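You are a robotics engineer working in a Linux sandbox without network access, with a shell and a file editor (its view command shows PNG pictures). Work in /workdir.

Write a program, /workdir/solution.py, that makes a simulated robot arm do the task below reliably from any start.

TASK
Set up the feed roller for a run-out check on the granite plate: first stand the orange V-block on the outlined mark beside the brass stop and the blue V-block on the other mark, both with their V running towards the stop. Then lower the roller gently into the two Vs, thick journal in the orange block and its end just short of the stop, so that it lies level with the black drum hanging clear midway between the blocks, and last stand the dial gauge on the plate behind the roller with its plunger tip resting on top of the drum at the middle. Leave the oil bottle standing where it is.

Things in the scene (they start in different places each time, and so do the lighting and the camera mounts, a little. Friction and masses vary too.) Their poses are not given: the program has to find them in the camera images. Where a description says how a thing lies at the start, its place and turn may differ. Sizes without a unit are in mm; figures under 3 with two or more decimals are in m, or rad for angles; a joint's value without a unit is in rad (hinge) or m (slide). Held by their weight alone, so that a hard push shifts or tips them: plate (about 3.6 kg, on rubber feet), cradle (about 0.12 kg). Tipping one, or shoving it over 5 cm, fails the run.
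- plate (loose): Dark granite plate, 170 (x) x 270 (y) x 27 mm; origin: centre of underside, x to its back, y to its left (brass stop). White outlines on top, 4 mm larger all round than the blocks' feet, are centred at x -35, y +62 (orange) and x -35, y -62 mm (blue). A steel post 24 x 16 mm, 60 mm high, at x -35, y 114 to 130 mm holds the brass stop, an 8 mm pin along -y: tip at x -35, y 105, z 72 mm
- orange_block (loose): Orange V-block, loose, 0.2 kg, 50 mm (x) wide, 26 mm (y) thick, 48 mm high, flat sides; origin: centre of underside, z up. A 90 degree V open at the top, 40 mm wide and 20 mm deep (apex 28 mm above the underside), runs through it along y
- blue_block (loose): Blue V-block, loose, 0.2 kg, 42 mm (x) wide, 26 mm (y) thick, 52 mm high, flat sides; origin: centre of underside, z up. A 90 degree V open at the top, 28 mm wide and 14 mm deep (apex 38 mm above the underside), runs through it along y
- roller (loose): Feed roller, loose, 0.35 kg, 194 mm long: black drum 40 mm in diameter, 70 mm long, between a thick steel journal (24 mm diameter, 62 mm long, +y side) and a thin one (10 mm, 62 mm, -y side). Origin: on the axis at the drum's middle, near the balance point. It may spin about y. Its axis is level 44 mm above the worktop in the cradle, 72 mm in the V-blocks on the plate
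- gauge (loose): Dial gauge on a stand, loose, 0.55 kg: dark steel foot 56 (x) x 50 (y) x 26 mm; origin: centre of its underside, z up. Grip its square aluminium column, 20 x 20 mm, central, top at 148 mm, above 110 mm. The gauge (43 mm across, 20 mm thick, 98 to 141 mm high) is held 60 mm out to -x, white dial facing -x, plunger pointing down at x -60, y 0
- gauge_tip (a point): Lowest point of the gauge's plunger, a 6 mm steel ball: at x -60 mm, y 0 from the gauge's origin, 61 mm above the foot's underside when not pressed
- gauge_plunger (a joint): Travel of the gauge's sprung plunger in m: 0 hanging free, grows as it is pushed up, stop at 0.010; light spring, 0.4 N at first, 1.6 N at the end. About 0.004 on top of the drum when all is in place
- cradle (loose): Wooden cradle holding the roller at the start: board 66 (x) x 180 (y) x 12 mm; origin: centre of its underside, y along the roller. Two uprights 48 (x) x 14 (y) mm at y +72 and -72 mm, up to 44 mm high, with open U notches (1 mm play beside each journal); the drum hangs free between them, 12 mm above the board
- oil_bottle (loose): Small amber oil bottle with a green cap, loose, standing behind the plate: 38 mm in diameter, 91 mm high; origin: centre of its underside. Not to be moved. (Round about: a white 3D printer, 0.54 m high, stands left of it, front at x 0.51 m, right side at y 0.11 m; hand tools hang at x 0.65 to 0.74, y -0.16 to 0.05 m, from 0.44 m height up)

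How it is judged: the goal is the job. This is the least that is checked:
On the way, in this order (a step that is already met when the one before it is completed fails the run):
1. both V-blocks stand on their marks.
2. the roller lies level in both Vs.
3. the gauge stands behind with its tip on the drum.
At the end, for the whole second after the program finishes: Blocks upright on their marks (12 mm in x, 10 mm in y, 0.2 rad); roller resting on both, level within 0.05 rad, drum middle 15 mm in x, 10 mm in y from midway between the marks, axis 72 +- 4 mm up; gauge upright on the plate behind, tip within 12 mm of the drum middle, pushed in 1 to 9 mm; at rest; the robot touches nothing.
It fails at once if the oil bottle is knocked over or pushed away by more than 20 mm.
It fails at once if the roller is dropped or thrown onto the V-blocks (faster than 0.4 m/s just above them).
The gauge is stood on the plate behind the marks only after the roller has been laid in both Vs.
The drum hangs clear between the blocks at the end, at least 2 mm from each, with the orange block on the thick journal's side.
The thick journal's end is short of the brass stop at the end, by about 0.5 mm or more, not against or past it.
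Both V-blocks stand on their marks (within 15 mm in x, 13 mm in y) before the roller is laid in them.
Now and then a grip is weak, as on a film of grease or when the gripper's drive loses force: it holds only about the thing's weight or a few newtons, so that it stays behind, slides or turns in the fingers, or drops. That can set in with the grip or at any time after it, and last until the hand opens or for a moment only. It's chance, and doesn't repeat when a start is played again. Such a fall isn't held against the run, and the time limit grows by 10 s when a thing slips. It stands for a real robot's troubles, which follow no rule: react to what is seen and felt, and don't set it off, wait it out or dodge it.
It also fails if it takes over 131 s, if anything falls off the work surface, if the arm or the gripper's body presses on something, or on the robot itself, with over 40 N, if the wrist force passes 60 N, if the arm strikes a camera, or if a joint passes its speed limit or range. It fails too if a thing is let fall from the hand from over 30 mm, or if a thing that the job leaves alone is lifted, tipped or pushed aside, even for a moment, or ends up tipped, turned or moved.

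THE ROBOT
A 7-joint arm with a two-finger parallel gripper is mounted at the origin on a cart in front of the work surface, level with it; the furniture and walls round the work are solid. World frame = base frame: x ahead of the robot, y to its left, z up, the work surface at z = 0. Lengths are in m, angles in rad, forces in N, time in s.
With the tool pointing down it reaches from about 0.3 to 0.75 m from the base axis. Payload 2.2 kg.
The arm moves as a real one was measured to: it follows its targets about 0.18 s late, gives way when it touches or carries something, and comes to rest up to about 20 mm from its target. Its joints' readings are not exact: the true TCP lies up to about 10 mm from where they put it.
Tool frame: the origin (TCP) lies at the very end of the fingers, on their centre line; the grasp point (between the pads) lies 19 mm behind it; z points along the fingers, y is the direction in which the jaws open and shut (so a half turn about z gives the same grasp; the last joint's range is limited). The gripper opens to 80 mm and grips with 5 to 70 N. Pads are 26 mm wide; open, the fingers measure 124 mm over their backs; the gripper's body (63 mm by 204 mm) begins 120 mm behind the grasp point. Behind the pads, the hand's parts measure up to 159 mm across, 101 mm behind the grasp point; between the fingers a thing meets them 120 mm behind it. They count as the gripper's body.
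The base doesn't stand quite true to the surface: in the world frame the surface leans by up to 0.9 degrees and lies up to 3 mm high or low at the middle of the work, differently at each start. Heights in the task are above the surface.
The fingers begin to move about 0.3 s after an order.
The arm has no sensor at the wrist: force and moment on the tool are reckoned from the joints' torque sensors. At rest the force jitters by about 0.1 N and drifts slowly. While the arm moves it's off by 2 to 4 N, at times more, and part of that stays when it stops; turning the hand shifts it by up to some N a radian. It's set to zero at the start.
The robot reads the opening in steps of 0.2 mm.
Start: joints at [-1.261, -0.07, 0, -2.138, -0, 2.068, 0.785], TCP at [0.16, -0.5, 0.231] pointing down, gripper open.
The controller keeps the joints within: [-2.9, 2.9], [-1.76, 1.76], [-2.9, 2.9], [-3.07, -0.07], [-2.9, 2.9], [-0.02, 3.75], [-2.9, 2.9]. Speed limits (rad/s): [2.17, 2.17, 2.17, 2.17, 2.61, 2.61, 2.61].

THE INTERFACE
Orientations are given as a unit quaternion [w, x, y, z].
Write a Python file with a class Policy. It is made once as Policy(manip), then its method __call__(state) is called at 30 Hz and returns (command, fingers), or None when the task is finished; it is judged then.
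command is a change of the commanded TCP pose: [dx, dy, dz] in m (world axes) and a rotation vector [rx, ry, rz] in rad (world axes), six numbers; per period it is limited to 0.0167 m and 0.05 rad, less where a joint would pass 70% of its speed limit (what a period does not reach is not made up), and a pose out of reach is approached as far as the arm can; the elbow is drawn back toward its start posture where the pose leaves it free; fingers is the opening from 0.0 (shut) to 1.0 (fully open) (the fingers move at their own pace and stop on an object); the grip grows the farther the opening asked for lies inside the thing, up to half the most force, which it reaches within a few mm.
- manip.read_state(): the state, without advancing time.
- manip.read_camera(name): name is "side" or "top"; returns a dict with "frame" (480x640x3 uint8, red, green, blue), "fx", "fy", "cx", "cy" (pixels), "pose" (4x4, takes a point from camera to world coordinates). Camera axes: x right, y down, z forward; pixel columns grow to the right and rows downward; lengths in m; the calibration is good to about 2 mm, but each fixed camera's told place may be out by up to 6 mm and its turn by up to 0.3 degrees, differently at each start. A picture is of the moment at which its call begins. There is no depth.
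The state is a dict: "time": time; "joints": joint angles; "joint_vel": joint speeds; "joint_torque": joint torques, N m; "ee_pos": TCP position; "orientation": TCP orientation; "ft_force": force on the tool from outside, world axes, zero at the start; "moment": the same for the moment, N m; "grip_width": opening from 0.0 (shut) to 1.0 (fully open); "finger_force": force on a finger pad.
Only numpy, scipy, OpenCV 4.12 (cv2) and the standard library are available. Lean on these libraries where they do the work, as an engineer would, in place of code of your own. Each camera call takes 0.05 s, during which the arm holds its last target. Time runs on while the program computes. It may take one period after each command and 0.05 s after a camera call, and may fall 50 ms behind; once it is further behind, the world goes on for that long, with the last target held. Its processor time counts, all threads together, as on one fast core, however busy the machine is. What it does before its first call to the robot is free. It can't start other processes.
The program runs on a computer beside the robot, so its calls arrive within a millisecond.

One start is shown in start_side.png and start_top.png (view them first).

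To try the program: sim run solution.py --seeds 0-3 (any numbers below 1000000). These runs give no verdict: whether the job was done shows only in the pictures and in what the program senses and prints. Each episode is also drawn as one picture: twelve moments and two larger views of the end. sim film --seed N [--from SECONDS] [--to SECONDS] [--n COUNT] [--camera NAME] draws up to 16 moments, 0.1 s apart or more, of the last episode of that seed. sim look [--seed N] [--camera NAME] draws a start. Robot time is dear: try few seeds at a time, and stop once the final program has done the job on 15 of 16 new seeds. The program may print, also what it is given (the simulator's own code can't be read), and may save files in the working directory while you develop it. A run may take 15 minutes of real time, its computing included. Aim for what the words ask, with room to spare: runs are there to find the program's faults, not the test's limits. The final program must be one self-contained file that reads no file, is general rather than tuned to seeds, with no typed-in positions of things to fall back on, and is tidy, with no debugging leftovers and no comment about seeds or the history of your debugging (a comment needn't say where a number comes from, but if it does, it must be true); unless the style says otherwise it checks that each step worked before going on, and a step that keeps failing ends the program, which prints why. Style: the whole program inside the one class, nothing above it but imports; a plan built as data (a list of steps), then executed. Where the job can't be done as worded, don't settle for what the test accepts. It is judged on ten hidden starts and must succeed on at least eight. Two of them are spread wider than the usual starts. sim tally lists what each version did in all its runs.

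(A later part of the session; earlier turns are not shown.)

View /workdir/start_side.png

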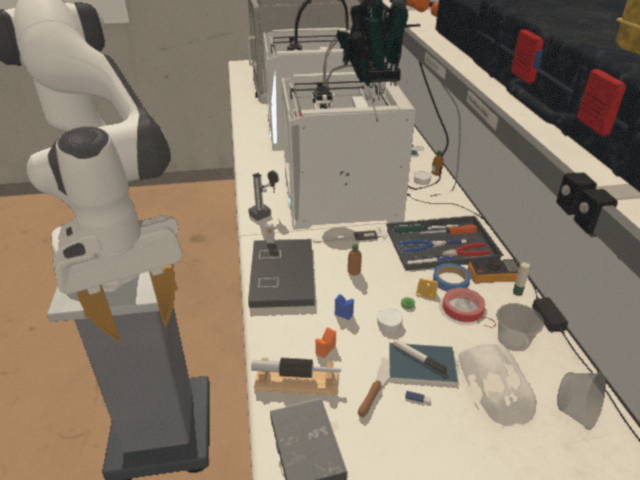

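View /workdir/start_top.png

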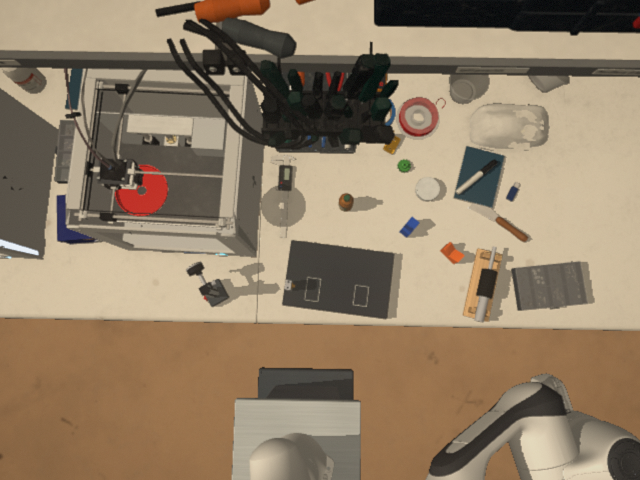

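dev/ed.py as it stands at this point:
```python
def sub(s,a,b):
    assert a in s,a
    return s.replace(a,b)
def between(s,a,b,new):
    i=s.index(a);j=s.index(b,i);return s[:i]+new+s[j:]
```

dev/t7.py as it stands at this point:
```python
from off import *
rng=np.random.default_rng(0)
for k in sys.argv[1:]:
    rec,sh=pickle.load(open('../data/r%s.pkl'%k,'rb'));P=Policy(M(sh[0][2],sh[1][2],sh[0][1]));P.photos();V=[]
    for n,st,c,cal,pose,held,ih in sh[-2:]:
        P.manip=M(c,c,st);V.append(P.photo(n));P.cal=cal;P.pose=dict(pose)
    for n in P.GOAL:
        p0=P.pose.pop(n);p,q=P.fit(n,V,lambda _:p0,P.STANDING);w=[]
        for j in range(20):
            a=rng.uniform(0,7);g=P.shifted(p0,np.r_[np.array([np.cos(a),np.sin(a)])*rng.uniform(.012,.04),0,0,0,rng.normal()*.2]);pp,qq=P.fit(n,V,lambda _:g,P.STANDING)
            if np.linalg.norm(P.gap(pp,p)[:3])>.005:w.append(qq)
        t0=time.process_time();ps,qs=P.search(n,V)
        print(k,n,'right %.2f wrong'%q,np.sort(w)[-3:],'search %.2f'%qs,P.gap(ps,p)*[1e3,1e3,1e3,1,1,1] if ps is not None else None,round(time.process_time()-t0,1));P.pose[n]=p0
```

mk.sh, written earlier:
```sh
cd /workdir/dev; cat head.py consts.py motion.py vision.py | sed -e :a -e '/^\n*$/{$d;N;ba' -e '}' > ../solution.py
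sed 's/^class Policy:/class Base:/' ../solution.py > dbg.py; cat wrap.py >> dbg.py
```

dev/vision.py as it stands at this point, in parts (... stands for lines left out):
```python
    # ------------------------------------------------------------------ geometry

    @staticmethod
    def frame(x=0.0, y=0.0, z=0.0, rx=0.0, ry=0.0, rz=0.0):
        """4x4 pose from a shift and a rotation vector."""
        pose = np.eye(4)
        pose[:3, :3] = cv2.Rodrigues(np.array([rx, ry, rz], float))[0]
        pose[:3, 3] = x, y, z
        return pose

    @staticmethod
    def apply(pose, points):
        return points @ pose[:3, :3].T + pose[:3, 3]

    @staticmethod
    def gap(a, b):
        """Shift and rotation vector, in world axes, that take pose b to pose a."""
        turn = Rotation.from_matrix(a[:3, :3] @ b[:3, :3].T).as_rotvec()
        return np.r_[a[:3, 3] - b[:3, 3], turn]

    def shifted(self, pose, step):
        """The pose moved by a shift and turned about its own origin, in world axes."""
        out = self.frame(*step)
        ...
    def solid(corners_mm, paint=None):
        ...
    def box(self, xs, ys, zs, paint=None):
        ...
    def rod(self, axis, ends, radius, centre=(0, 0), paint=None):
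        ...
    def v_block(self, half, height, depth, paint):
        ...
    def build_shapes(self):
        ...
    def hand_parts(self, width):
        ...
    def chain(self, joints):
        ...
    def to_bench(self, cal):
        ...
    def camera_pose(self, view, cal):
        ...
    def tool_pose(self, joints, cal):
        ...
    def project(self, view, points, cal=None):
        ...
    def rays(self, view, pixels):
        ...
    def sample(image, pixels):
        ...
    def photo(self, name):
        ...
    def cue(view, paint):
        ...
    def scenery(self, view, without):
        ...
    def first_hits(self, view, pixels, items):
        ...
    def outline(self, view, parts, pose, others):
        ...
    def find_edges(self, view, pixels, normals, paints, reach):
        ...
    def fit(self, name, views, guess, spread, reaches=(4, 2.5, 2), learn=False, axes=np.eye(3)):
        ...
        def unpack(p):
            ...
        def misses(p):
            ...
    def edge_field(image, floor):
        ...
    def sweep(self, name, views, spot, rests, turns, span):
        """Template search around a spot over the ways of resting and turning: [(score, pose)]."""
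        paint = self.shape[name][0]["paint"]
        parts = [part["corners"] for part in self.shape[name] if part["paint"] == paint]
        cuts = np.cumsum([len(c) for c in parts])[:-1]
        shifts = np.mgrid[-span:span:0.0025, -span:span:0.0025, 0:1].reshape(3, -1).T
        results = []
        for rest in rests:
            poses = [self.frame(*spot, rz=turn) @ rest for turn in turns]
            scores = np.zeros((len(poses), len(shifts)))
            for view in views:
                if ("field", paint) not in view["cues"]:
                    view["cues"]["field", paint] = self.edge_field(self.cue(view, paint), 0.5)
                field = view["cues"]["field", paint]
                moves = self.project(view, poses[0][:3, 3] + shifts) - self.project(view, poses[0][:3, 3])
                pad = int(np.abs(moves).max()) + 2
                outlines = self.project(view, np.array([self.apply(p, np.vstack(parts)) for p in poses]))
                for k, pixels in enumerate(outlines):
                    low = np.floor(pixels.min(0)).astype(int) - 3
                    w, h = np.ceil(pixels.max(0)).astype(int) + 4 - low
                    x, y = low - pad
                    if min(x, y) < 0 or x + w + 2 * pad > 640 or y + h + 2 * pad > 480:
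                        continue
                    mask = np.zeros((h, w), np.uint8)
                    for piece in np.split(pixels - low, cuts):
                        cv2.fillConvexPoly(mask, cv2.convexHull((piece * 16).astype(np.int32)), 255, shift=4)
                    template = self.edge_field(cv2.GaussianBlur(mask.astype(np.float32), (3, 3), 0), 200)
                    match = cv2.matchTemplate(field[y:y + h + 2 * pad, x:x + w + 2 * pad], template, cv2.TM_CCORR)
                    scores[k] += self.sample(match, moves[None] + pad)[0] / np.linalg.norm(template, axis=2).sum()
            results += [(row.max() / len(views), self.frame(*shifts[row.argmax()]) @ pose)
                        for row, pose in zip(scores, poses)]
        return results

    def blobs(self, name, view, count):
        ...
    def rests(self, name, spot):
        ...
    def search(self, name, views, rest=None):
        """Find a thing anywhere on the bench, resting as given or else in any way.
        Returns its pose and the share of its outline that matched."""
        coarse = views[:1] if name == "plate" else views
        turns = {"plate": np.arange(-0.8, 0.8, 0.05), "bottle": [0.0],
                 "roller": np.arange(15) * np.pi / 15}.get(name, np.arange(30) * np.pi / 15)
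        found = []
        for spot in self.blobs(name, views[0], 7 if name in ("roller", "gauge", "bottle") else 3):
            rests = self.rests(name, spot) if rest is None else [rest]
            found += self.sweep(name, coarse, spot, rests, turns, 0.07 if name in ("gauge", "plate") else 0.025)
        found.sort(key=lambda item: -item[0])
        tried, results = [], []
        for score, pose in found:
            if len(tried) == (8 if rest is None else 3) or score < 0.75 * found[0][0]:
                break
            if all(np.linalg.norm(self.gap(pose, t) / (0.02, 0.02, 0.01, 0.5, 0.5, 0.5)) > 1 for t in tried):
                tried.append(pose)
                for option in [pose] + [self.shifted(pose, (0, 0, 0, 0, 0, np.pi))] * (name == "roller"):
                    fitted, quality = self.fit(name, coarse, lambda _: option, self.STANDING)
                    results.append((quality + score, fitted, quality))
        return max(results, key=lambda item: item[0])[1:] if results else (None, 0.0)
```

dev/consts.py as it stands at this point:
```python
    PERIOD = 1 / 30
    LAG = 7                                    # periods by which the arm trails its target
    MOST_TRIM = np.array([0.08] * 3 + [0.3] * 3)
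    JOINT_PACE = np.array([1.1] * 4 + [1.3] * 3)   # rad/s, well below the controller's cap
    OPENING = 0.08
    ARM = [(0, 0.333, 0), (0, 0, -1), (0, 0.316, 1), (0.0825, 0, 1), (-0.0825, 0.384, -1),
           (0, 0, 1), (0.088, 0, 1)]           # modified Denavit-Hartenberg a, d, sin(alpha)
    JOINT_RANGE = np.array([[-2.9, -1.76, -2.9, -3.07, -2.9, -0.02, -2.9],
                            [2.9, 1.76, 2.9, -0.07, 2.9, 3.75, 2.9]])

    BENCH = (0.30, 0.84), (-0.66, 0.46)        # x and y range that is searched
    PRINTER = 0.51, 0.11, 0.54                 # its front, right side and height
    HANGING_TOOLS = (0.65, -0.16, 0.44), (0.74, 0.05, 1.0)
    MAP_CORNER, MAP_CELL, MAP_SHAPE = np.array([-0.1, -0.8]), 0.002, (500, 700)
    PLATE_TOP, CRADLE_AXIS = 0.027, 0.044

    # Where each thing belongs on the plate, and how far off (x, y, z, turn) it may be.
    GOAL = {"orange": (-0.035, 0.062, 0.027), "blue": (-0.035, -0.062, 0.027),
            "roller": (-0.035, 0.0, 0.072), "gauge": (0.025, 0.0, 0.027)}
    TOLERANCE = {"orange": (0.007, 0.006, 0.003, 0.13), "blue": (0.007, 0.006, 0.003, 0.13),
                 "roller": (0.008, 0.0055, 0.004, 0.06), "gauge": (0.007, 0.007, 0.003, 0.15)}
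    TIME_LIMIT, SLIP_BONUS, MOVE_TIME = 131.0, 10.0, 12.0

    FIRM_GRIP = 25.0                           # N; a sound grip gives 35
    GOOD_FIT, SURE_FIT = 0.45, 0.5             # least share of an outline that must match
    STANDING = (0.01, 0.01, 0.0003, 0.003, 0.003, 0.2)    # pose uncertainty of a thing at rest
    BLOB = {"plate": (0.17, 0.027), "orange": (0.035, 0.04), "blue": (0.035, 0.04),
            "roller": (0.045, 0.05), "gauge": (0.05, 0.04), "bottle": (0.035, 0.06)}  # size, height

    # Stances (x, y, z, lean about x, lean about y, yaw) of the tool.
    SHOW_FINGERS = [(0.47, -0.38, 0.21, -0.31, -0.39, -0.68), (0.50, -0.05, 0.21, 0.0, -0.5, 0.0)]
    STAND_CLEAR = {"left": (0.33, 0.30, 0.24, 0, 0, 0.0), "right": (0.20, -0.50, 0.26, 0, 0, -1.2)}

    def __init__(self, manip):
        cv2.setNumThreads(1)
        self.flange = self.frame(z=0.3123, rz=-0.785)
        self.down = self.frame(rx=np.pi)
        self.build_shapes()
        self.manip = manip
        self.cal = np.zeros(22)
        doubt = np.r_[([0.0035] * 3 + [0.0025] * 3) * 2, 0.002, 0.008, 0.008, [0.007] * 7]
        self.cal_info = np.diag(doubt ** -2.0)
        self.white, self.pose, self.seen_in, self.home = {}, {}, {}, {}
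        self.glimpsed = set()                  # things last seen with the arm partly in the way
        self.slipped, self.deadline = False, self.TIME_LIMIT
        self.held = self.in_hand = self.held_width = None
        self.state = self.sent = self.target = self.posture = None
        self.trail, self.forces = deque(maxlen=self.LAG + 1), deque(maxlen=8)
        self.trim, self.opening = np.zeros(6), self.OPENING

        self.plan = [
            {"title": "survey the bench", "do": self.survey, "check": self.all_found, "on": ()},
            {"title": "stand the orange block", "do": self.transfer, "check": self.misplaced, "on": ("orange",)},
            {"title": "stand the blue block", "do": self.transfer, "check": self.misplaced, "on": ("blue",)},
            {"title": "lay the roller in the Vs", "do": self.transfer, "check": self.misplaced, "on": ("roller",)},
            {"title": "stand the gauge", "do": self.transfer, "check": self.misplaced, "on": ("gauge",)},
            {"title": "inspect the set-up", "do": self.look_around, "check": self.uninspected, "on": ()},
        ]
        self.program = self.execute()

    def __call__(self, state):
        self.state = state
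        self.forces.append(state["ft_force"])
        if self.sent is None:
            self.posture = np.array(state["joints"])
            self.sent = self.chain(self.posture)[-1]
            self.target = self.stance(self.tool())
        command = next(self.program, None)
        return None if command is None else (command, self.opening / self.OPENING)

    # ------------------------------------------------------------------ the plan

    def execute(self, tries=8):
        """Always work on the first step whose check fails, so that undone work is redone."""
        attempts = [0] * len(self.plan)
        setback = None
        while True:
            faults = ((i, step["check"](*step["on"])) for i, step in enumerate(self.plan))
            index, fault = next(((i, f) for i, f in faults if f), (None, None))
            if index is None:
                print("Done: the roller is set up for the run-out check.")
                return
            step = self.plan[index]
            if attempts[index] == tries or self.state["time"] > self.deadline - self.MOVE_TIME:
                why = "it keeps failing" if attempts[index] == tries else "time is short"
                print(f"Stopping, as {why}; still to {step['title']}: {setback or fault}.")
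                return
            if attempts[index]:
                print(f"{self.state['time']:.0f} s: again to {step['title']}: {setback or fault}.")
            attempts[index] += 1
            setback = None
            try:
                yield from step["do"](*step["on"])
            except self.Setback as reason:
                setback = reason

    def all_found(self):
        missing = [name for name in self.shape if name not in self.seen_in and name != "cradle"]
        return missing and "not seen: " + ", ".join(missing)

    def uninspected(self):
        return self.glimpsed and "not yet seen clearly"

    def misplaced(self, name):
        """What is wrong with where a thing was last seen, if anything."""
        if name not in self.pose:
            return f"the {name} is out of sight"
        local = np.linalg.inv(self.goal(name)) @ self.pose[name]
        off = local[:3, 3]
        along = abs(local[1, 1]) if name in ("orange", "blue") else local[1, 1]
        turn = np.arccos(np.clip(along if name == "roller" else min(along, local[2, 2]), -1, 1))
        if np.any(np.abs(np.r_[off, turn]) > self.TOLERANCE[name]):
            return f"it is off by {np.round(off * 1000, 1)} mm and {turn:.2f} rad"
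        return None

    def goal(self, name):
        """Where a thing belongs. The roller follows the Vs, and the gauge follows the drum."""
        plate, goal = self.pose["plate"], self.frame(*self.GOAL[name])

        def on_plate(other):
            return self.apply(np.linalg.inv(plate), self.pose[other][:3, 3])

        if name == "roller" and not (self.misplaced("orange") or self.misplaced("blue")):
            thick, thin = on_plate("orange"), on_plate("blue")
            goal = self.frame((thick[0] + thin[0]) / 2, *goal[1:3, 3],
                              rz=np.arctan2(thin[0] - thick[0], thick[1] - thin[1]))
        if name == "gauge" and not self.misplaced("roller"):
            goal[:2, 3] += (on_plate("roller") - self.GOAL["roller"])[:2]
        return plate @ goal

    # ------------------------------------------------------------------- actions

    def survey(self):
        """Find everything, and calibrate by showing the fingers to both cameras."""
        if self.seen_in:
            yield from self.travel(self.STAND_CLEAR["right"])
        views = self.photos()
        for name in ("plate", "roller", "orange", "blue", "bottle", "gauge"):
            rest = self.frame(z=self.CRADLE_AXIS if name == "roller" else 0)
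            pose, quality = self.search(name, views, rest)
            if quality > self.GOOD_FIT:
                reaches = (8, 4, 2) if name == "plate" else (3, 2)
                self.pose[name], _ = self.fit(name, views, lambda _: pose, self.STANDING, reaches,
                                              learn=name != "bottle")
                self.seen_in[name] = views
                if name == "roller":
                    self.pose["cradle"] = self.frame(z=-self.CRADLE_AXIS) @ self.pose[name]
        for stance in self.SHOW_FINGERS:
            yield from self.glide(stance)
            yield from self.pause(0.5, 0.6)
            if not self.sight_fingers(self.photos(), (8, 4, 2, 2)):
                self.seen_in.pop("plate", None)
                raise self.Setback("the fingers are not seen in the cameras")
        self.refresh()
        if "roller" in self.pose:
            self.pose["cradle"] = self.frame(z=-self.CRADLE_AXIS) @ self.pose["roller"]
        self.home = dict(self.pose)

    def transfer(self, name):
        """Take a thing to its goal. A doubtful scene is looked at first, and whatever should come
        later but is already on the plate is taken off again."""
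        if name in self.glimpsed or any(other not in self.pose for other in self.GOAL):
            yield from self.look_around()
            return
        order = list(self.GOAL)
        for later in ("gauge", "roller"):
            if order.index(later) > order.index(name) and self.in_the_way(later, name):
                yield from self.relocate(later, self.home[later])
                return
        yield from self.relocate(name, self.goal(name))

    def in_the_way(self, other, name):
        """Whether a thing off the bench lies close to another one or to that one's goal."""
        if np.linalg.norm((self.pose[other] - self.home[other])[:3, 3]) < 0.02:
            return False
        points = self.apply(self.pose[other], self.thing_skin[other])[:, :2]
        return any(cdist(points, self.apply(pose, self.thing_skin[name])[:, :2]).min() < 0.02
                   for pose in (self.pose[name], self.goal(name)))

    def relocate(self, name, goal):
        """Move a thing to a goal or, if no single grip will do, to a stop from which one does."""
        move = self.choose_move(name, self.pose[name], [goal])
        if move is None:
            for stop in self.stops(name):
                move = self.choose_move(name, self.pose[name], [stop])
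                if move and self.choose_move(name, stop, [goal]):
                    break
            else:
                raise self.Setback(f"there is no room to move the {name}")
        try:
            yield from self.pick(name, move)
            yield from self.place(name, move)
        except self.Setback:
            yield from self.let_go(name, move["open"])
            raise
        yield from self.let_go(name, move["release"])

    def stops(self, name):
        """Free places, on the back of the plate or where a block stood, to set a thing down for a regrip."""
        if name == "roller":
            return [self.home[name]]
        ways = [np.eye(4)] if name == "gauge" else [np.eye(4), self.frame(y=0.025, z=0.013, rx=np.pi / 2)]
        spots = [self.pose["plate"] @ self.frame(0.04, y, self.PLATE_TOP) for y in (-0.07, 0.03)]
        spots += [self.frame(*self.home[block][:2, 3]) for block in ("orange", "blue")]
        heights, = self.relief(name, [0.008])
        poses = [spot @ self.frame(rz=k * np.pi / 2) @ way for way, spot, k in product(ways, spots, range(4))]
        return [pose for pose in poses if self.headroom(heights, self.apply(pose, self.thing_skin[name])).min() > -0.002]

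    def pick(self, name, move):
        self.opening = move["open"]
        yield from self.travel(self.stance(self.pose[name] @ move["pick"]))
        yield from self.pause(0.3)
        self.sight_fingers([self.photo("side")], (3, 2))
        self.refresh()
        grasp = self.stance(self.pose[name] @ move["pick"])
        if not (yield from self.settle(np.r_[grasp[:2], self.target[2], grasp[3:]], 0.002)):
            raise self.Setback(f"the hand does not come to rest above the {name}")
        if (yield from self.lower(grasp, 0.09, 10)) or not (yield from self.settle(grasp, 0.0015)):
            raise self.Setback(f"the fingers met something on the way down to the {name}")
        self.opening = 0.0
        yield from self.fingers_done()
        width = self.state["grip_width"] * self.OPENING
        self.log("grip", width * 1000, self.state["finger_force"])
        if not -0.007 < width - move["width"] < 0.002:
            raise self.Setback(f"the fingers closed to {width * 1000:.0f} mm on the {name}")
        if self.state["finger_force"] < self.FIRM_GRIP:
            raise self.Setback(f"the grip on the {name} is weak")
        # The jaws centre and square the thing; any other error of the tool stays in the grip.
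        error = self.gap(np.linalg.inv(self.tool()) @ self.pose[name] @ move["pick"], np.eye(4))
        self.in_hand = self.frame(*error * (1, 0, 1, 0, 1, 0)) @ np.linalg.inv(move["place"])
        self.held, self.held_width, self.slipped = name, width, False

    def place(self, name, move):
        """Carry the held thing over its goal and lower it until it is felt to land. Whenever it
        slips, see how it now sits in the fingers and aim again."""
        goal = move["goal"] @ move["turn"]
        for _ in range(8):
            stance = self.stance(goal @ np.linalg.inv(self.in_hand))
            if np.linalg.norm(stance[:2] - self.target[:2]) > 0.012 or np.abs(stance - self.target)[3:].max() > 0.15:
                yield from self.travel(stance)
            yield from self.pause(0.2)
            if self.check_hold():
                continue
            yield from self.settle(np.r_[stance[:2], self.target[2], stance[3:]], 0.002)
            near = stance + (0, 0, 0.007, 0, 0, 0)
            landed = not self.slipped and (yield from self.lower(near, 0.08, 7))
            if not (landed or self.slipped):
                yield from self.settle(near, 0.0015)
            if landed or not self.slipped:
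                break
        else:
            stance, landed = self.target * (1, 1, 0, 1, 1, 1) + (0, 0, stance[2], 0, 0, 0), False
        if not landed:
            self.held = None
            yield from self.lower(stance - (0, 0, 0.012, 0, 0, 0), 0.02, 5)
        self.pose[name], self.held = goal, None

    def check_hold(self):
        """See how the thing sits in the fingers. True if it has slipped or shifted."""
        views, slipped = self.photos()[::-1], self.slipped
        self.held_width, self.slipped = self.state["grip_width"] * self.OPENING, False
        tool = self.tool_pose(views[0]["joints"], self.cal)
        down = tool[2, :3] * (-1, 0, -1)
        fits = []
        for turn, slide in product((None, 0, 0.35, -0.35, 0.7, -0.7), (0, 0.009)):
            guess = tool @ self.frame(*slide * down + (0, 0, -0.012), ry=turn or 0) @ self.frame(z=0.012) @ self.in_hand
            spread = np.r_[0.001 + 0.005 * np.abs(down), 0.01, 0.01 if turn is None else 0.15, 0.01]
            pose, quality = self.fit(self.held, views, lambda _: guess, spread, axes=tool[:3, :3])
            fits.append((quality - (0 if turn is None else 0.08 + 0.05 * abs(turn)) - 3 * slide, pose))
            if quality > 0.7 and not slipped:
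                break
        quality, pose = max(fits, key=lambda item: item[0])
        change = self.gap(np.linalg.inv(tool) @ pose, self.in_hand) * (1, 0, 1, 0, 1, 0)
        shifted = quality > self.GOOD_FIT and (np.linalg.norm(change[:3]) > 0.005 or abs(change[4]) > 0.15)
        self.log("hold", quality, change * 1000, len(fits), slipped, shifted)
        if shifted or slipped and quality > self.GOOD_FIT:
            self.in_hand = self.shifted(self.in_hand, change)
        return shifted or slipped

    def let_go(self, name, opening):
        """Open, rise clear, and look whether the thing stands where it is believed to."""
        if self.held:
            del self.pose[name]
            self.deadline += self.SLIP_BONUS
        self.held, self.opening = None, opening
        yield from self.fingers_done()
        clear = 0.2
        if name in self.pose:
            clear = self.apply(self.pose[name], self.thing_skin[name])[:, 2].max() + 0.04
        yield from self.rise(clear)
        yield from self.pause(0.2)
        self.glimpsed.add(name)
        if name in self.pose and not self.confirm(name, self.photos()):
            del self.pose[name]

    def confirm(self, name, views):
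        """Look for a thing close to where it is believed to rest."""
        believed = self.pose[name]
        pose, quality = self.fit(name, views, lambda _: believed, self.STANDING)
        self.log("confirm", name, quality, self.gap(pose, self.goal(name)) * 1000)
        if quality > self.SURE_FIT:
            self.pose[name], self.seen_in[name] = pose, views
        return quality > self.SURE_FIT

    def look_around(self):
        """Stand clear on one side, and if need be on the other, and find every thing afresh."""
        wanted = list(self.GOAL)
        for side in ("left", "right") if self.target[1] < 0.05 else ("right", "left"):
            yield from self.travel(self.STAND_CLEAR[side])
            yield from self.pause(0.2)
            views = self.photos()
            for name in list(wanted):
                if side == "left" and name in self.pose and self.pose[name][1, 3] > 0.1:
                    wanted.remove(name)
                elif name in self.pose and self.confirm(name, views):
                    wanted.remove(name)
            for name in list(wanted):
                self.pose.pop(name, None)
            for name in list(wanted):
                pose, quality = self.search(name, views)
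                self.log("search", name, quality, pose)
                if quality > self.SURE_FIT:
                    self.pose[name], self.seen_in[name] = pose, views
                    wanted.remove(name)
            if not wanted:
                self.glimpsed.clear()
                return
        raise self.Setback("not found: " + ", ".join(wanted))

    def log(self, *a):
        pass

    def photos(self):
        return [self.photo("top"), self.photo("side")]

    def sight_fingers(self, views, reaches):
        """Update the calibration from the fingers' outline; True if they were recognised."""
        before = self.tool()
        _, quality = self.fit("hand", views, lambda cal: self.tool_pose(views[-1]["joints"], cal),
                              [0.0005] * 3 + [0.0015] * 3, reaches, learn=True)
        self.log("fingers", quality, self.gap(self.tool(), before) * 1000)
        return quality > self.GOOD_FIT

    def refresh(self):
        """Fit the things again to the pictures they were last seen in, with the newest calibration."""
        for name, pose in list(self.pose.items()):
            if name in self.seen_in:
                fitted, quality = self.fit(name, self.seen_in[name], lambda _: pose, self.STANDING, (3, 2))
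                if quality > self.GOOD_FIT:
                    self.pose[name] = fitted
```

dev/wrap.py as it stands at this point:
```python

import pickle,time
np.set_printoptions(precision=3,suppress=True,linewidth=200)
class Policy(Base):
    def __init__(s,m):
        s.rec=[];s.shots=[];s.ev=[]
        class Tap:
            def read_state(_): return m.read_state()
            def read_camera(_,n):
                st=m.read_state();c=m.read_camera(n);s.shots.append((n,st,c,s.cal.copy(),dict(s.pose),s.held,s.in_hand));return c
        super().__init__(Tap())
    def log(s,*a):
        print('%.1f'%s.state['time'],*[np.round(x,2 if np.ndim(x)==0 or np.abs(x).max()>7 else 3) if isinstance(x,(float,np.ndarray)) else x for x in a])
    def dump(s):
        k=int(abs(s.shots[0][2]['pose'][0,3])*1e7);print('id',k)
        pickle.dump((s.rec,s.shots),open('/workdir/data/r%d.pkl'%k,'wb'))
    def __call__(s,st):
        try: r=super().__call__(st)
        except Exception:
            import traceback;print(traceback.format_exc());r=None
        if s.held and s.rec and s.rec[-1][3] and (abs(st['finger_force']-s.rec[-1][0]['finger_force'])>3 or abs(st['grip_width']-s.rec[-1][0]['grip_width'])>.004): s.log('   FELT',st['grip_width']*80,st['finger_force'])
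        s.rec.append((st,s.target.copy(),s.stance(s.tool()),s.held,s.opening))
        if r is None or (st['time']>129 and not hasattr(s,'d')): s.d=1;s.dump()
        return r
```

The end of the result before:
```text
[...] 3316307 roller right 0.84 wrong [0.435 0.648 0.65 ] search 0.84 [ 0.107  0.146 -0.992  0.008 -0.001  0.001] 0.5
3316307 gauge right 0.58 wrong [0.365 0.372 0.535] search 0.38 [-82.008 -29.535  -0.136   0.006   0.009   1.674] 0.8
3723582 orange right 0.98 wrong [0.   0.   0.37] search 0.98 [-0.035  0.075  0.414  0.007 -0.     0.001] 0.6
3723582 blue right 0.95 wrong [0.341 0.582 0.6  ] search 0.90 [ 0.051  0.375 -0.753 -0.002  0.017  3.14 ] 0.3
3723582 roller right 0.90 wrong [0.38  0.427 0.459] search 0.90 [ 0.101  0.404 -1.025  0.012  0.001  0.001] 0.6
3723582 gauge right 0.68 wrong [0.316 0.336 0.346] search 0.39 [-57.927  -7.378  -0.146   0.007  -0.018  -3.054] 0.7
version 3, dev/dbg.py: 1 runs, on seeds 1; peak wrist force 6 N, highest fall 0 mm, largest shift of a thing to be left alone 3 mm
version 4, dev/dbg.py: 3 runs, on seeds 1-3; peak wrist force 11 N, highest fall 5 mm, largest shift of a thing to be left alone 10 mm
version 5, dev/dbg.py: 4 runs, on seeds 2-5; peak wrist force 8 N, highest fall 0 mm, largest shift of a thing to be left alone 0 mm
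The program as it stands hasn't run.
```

```bash
cd /workdir/dev; python3 - <<'E'
from ed import *
s=open('vision.py').read()
s=between(s,'    @staticmethod\n    def edge_field','    def sweep','''    @staticmethod
    def edge_field(image, floor, signed):
        """Gradient directions of a map, fading out where it is flat. Unsigned, the angle is
        doubled, so that light-to-dark and dark-to-light edges look alike."""
        size, angle = cv2.cartToPolar(cv2.Sobel(image, cv2.CV_32F, 1, 0), cv2.Sobel(image, cv2.CV_32F, 0, 1))
        return cv2.merge(cv2.polarToCart(size / (size + floor), angle if signed else 2 * angle))

''')
s=sub(s,'''            for view in views:
                if ("field", paint) not in view["cues"]:
                    view["cues"]["field", paint] = self.edge_field(self.cue(view, paint), 0.5)
                field = view["cues"]["field", paint]
''','''            signed = not (name == "gauge" and rest[2, 3] >= self.PLATE_TOP)
            for view in views:
                if (paint, signed) not in view["cues"]:
                    view["cues"][paint, signed] = self.edge_field(self.cue(view, paint), 0.5, signed)
                field = view["cues"][paint, signed]
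''')
s=sub(s,"(3, 3), 0), 200)","(3, 3), 0), 200, signed)")
s=sub(s,"results.append((quality + score, fitted, quality))","results.append((quality + 0.5 * score + 0.04 * fitted[2, 2], fitted, quality))")
s=sub(s,"score < 0.75 * found","score < 0.6 * found")
open('vision.py','w').write(s)
s=open('consts.py').read()
s=between(s,"    GOOD_FIT, SURE_FIT","    STANDING",'''    GOOD_FIT = 0.45                            # least share of an outline that must match
    SURE_FIT = {"orange": 0.68, "blue": 0.68, "roller": 0.55, "gauge": 0.47}   # to trust a resting pose
''')
s=s.replace("self.SURE_FIT:","self.SURE_FIT[name]:").replace("> self.SURE_FIT\n","> self.SURE_FIT[name]\n")
s=sub(s,'''        believed = self.pose[name]
        pose, quality = self.fit(name, views, lambda _: believed, self.STANDING)
''','''        fits = []
        for k, (x, y) in enumerate([(0, 0), (0.009, 0), (-0.009, 0), (0, 0.012), (0, -0.012)]):
            guess = self.shifted(self.pose[name], (x, y, 0, 0, 0, 0))
            pose, quality = self.fit(name, views, lambda _: guess, self.STANDING)
            fits.append((quality + 0.04 * (k == 0), quality, pose))
        _, quality, pose = max(fits, key=lambda item: item[0])
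''')
open('consts.py','w').write(s)
s=open('wrap.py').read()
s=sub(s,"        s.rec.append((","""        if r is not None and s.held in DROP:
            d=np.linalg.norm(s.target[:2]-s.goal(s.held)[:2,3]);T=s.__dict__.setdefault('T',{})
            if d<DROP[s.held][0] and s.held not in T: T[s.held]=st['time'];s.log('INJECT',s.held,s.target)
            if s.held in T and st['time']-T[s.held]<DROP[s.held][1]: r=(r[0],(s.held_width+.008)/.08)
        s.rec.append((""").replace("import pickle,time","import pickle,time\nDROP={}")
open('wrap.py','w').write(s)
E
sh mk.sh;OMP_NUM_THREADS=1 python3 t7.py 3370448 3345703 3693692 3316307 3723582 | grep -e gauge -e orange
cat > inj.sh <<'E'
cd /workdir; sed "s/^DROP={}/DROP=$2/" dev/dbg.py > dev/inj.py; sim run dev/inj.py --seeds $1 > log_inj$1.txt; grep -v -e route -e ' settle' -e notouch -e ' fingers [01]' log_inj$1.txt
E
sh inj.sh 4 "{'orange':(.17,.3),'roller':(.2,.3)}"; sh inj.sh 2 "{'roller':(.09,.3)}"
```

```text
3370448 orange right 0.92 wrong [0.    0.    0.548] search 0.91 [ 0.009  0.3    0.305 -0.001 -0.011 -3.14 ] 0.6
3370448 gauge right 0.65 wrong [0.396 0.502 0.545] search 0.66 [-0.006  0.894 -0.485  0.012  0.     0.008] 0.7
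3345703 orange right 0.92 wrong [0.227 0.24  0.243] search 0.92 [-0.041  0.123  0.395  0.003 -0.002 -3.139] 0.6
3345703 gauge right 0.64 wrong [0.356 0.433 0.442] search 0.64 [-0.114  0.48   0.084  0.005  0.002  0.005] 0.8
3693692 orange right 0.92 wrong [0.156 0.172 0.549] search 0.94 [ 0.027  0.043  0.108  0.001 -0.001  0.001] 0.6
3693692 gauge right 0.61 wrong [0.388 0.397 0.458] search 0.61 [ 0.229  0.125  0.234  0.005 -0.001 -0.008] 0.8
3316307 orange right 0.96 wrong [0.    0.257 0.284] search 0.96 [ 0.033  0.289  0.246  0.004 -0.001 -0.002] 0.6
3316307 gauge right 0.58 wrong [0.365 0.372 0.535] search 0.56 [-0.159  0.903 -0.042  0.007  0.001  0.008] 0.8
3723582 orange right 0.98 wrong [0.   0.   0.37] search 0.98 [-0.035  0.075  0.414  0.007 -0.     0.001] 0.6
3723582 gauge right 0.68 wrong [0.316 0.336 0.346] search 0.69 [-0.158  0.416 -0.075  0.013  0.003 -0.016] 0.8
seed 4: ran (69.23 s, 4.73 s of it while the program computed)
  peaks (forces smoothed over 0.04 s; joint_speed as a share of its limit): {'wrist_N': 5.17, 'joint_speed': 0.59}
  printed:
    6.1 move orange 3.37 0.03 0.05 0.03 (array([0.43 , 0.157, 0.019, 0.   , 0.001, 0.384]), array([ 0.44 , -0.094,  0.046, -0.002,  0.002,  0.019]))
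    10.6 grip 23.54 35.0
    12.8 INJECT orange [ 0.437  0.072  0.08  -0.001  0.005  0.154]
    13.1    FELT 24.85 6.93
    13.2    FELT 26.9 0.0
    13.2    FELT 29.15 0.0
    13.2    FELT 30.45 0.0
    13.2    FELT 31.01 0.0
    13.3 hold 0.0 [-0.  0. -0.  0.  0.  0.] 12 True False
    13.5    FELT 23.91 0.0
    16 s: again to stand the orange block: the orange slipped out of the fingers.
    18.9 confirm blue 0.98 [178.5  -50.66 -27.13   2.14   0.83 650.35]
    18.9 confirm roller 0.76 [  30.63 -319.38  -28.05    4.29    0.26 1438.71]
    18.9 confirm gauge 0.81 [ -17.34 -218.08  -26.94   17.59   -0.51 3054.08]
    18.9 search orange 0.99 [[-0.982  0.    -0.19   0.422]
     [-0.19   0.     0.982  0.06 ]
     [ 0.     1.    -0.     0.013]
     [ 0.     0.     0.     1.   ]]
    19 s: again to stand the orange block: it is off by [-15.9 154.3 -13.3] mm and 1.57 rad.
    18.9 move orange 12.52 0.05 0.07 0.07 (array([ 0.416,  0.087,  0.014, -0.771, -0.149,  1.762]), array([ 0.44 , -0.095,  0.054,  0.782,  0.017,  1.589]))
    25.4 grip 47.46 34.9
    25.5    FELT 46.52 35.06
    25.8 hold 0.96 [-0.826 -0.     0.12   0.    -0.767  0.   ] 12 True False
    30.6 hold 0.0 [-0. -0.  0.  0. -0. -0.] 12 False False
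    34.1 touch 10.95
    36.6 confirm orange 0.92 [   3.7     0.99    0.08    6.67   10.47 3130.8 ]
    36.6 move blue 0.34 0.03 0.05 0.04 (array([ 0.621, -0.269,  0.012, -0.002,  0.001,  0.67 ]), array([ 0.443, -0.218,  0.039, -0.004,  0.002,  0.019]))
    41.5 grip 23.73 35.0
    44.5 hold 0.9 [ 0.15  -0.    -1.38  -0.    -0.991  0.   ] 1 False False
    47.4 touch 11.74
    50.0 confirm blue 0.93 [  0.26  -0.7   -0.     0.44  -0.52 -10.48]
    50.0 move roller 0.98 0.04 0.07 0.06 (array([ 0.472, -0.472,  0.025,  0.173, -0.02 , -0.113]), array([ 0.443, -0.155,  0.053, -0.004,  0.003, -1.58 ]))
    56.3 grip 35.87 35.0
    58.8 INJECT roller [ 0.373 -0.34   0.06   0.104 -0.011 -0.69 ]
    59.2    FELT 37.18 13.64
    59.2    FELT 39.42 1.0
    59.2    FELT 41.66 0.0
    59.3    FELT 42.78 0.0
    59.3    FELT 43.35 0.0
    59.4 hold 0.18 [ 0.21  0.   30.9  -0.   -2.47  0.  ] 12 True False
    63 s: again to lay the roller in the Vs: the roller slipped out of the fingers.
    66.9 confirm orange 0.93 [   3.63    1.14    0.21    5.64   10.84 3131.75]
    66.9 confirm blue 0.94 [ 0.291 -0.062 -0.016  0.73  -0.501 -0.188]
    66.9 confirm gauge 0.8 [ -17.38 -218.12  -26.82   18.97    1.62 3055.53]
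    66.9 search roller 0.81 [[ 0.842 -0.54  -0.001  0.389]
     [ 0.54   0.842  0.001 -0.322]
     [ 0.    -0.001  1.     0.02 ]
     [ 0.     0.     0.     1.   ]]
    67 s: again to lay the roller in the Vs: it is off by [ -53.  -166.9  -52.9] mm and 0.58 rad.
    67 s: again to lay the roller in the Vs: there is no room to move the roller.
    67 s: again to lay the roller in the Vs: there is no room to move the roller.
    67 s: again to lay the roller in the Vs: there is no room to move the roller.
    67 s: again to lay the roller in the Vs: there is no room to move the roller.
    67 s: again to lay the roller in the Vs: there is no room to move the roller.
    Stopping, as it keeps failing; still to lay the roller in the Vs: there is no room to move the roller.
    id 3693692
seed 4 drawn, picture: /workdir/pics/film_34_4.png
1 run
seed 2: ran (147.17 s, 8.45 s of it while the program computed)
  peaks (forces smoothed over 0.04 s; joint_speed as a share of its limit): {'wrist_N': 10.35, 'joint_speed': 0.5}
  printed:
    5.9 move orange 0.29 0.05 0.07 0.07 (array([ 0.418, -0.3  ,  0.012, -0.001,  0.   , -1.446]), array([ 0.451, -0.003,  0.039, -0.007,  0.   , -1.693]))
    12.2 grip 48.02 34.99
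    16.1 hold 0.9 [ 0.037  0.     1.92   0.    -0.336 -0.   ] 1 False False
    18.7 touch 13.39
    21.3 confirm orange 0.95 [ 0.781  0.832  0.164  4.206  0.116 -3.654]
    21.3 move blue 0.06 0.04 0.06 0.06 (array([ 0.523, -0.281,  0.012, -0.   ,  0.   , -1.564]), array([ 0.435, -0.126,  0.04 , -0.011,  0.001, -1.693]))
    26.1 grip 39.98 34.99
    29.1 hold 0.92 [-0.027  0.    -0.53   0.    -0.328 -0.   ] 1 False False
    31.8 touch 10.94
    34.4 confirm blue 1.0 [-0.35 -3.19 -0.22  2.27  0.27 34.8 ]
    34.4 move roller 0.67 0.04 0.06 0.06 (array([ 0.486, -0.398,  0.024,  0.001,  0.004, -0.213]), array([ 0.443, -0.064,  0.053, -0.014,  0.   , -1.698]))
    40.7 grip 36.99 34.99
    40.8    FELT 36.43 23.95
    40.8    FELT 36.81 20.74
    41.6    FELT 36.06 19.75
    41.6    FELT 34.94 19.67
    41.7    FELT 31.76 20.45
    45 s: again to lay the roller in the Vs: the roller slipped out of the fingers.
    49.6 confirm orange 0.94 [1.88 0.24 0.24 7.84 1.53 6.47]
    49.6 confirm blue 0.94 [-0.411 -0.825 -0.439  3.562  0.454  2.332]
    49.6 search roller 0.76 [[ 0.218 -0.976  0.001  0.487]
     [ 0.976  0.218 -0.    -0.4  ]
     [-0.     0.001  1.     0.044]
     [ 0.     0.     0.     1.   ]]
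    50 s: again to lay the roller in the Vs: it is off by [  89.9 -326.   -33.5] mm and 1.49 rad.
    49.6 move roller 0.48 0.04 0.06 0.06 (array([ 0.487, -0.4  ,  0.025,  0.   ,  0.001, -0.22 ]), array([ 0.443, -0.065,  0.053, -0.015, -0.   , -1.71 ]))
    58.3 grip 35.87 34.99
    61.5 INJECT roller [ 0.45  -0.151  0.095 -0.012 -0.    -1.551]
    61.8    FELT 37.18 13.65
    61.9    FELT 39.42 1.01
    61.9    FELT 41.66 0.0
    61.9    FELT 42.78 0.0
    62.0    FELT 43.35 0.0
    62.1 hold 0.52 [ -4.11   0.    30.87   0.   648.54   0.  ] 12 True True
    65 s: again to lay the roller in the Vs: the roller slipped out of the fingers.
    68.8 confirm orange 0.91 [  2.21   3.4    0.24   8.56   1.74 -15.7 ]
    68.8 confirm blue 0.59 [  1.24   0.07  -0.61   4.18   0.34 -35.78]
    68.8 search blue 0.6 [[-0.99  -0.142 -0.     0.437]
     [ 0.142 -0.99   0.    -0.126]
     [-0.    -0.     1.     0.027]
     [ 0.     0.     0.     1.   ]]
    68.8 search roller 0.55 [[ 1.    -0.001 -0.     0.441]
     [ 0.001  1.     0.    -0.099]
     [ 0.    -0.     1.     0.071]
     [ 0.     0.     0.     1.   ]]
    74.8 search blue 0.57 [[-0.992 -0.123 -0.     0.437]
     [ 0.123 -0.992  0.    -0.125]
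     [-0.     0.     1.     0.027]
     [ 0.     0.     0.     1.   ]]
    74.8 search roller 0.57 [[ 1.     0.    -0.     0.441]
     [-0.     1.     0.    -0.099]
     [ 0.    -0.     1.     0.071]
     [ 0.     0.     0.     1.   ]]
    75 s: again to stand the blue block: not found: blue.
    80.3 confirm orange 0.97 [  2.2    3.4    0.23   8.62   1.66 -18.47]
    80.3 confirm roller 0.61 [ -0.93 -34.48  -1.64  14.47   1.65 118.31]
    80.3 search blue 0.7 [[-0.966 -0.258 -0.     0.437]
     [ 0.258 -0.966 -0.    -0.128]
     [-0.    -0.     1.     0.027]
     [ 0.     0.     0.     1.   ]]
    80 s: again to stand the blue block: it is off by [ 2.  -1.3 -1.4] mm and 0.14 rad.
    80.3 move roller 1.97 0.04 0.07 0.06 (array([ 0.438, -0.099,  0.052, -0.   ,  0.175, -1.575]), array([ 0.486, -0.399,  0.024,  0.   ,  0.003, -0.214]))
    86.6 grip 36.25 33.97
    86.7    FELT 35.68 35.55
    91.1 hold 0.85 [  0.96  -0.   -15.08   0.   483.22   0.  ] 5 False True
    93.6 hold 0.88 [ 1.091 -0.    -2.364 -0.     3.197 -0.   ] 1 False False
    97.8 touch 10.79
    100.5 confirm roller 0.74 [  43.28 -341.51  -29.48   13.85   16.08 1608.76]
    101 s: again to lay the roller in the Vs: it is off by [  84.  -333.3  -34.9] mm and 1.61 rad.
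    105.6 confirm orange 0.95 [  1.87   3.09   0.19   9.14   1.81 -35.88]
    105.6 confirm blue 0.88 [   1.48    0.35   -1.41   -1.34   24.03 3048.55]
    105.6 confirm roller 0.54 [  43.78 -341.35  -29.52   12.99   15.37 1606.29]
    105.6 search roller 0.53 [[ 0.215 -0.977 -0.001  0.489]
     [ 0.977  0.215  0.    -0.402]
     [ 0.    -0.001  1.     0.02 ]
     [ 0.     0.     0.     1.   ]]
    111.4 search roller 0.55 [[ 0.12  -0.993 -0.002  0.488]
     [ 0.993  0.12   0.    -0.402]
     [ 0.    -0.002  1.     0.043]
     [ 0.     0.     0.     1.   ]]
    111 s: again to lay the roller in the Vs: it is off by [  84.5 -328.9  -34.4] mm and 1.57 rad.
    111.4 move roller 0.63 0.04 0.06 0.06 (array([ 0.488, -0.402,  0.024, -0.   , -0.002, -0.121]), array([ 0.444, -0.065,  0.054, -0.016, -0.001, -1.693]))
    117.4 grip 36.06 34.47
    121.9 hold 0.73 [ 0.21 -0.   12.9   0.    4.84  0.  ] 1 False True
    122.2 hold 0.69 [-0.036 -0.     0.693  0.     2.468  0.   ] 3 False False
    125.1 touch 12.44
    127.6 confirm roller 0.81 [-0.52 -2.69 -0.06  0.3   0.4  -8.02]
    127.6 move gauge 1.18 0.02 0.04 0.04 (array([ 0.396,  0.178,  0.117,  0.001, -0.005, -0.125]), array([ 0.503, -0.073,  0.145, -0.016, -0.002,  3.02 ]))
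    id 3370448
    132.9 grip 17.38 35.0
    140.2 hold 0.7 [ 1.06  0.   -0.46 -0.    0.22 -0.  ] 3 False False
    143.0 touch 10.95
    145.6 confirm gauge 0.7 [-3.23 -1.88 -0.09  0.99  1.34 50.98]
    Stopping, as time is short; still to inspect the set-up: not yet seen clearly.
    id 3370448
seed 2 drawn, picture: /workdir/pics/film_35_2.png
1 run
```

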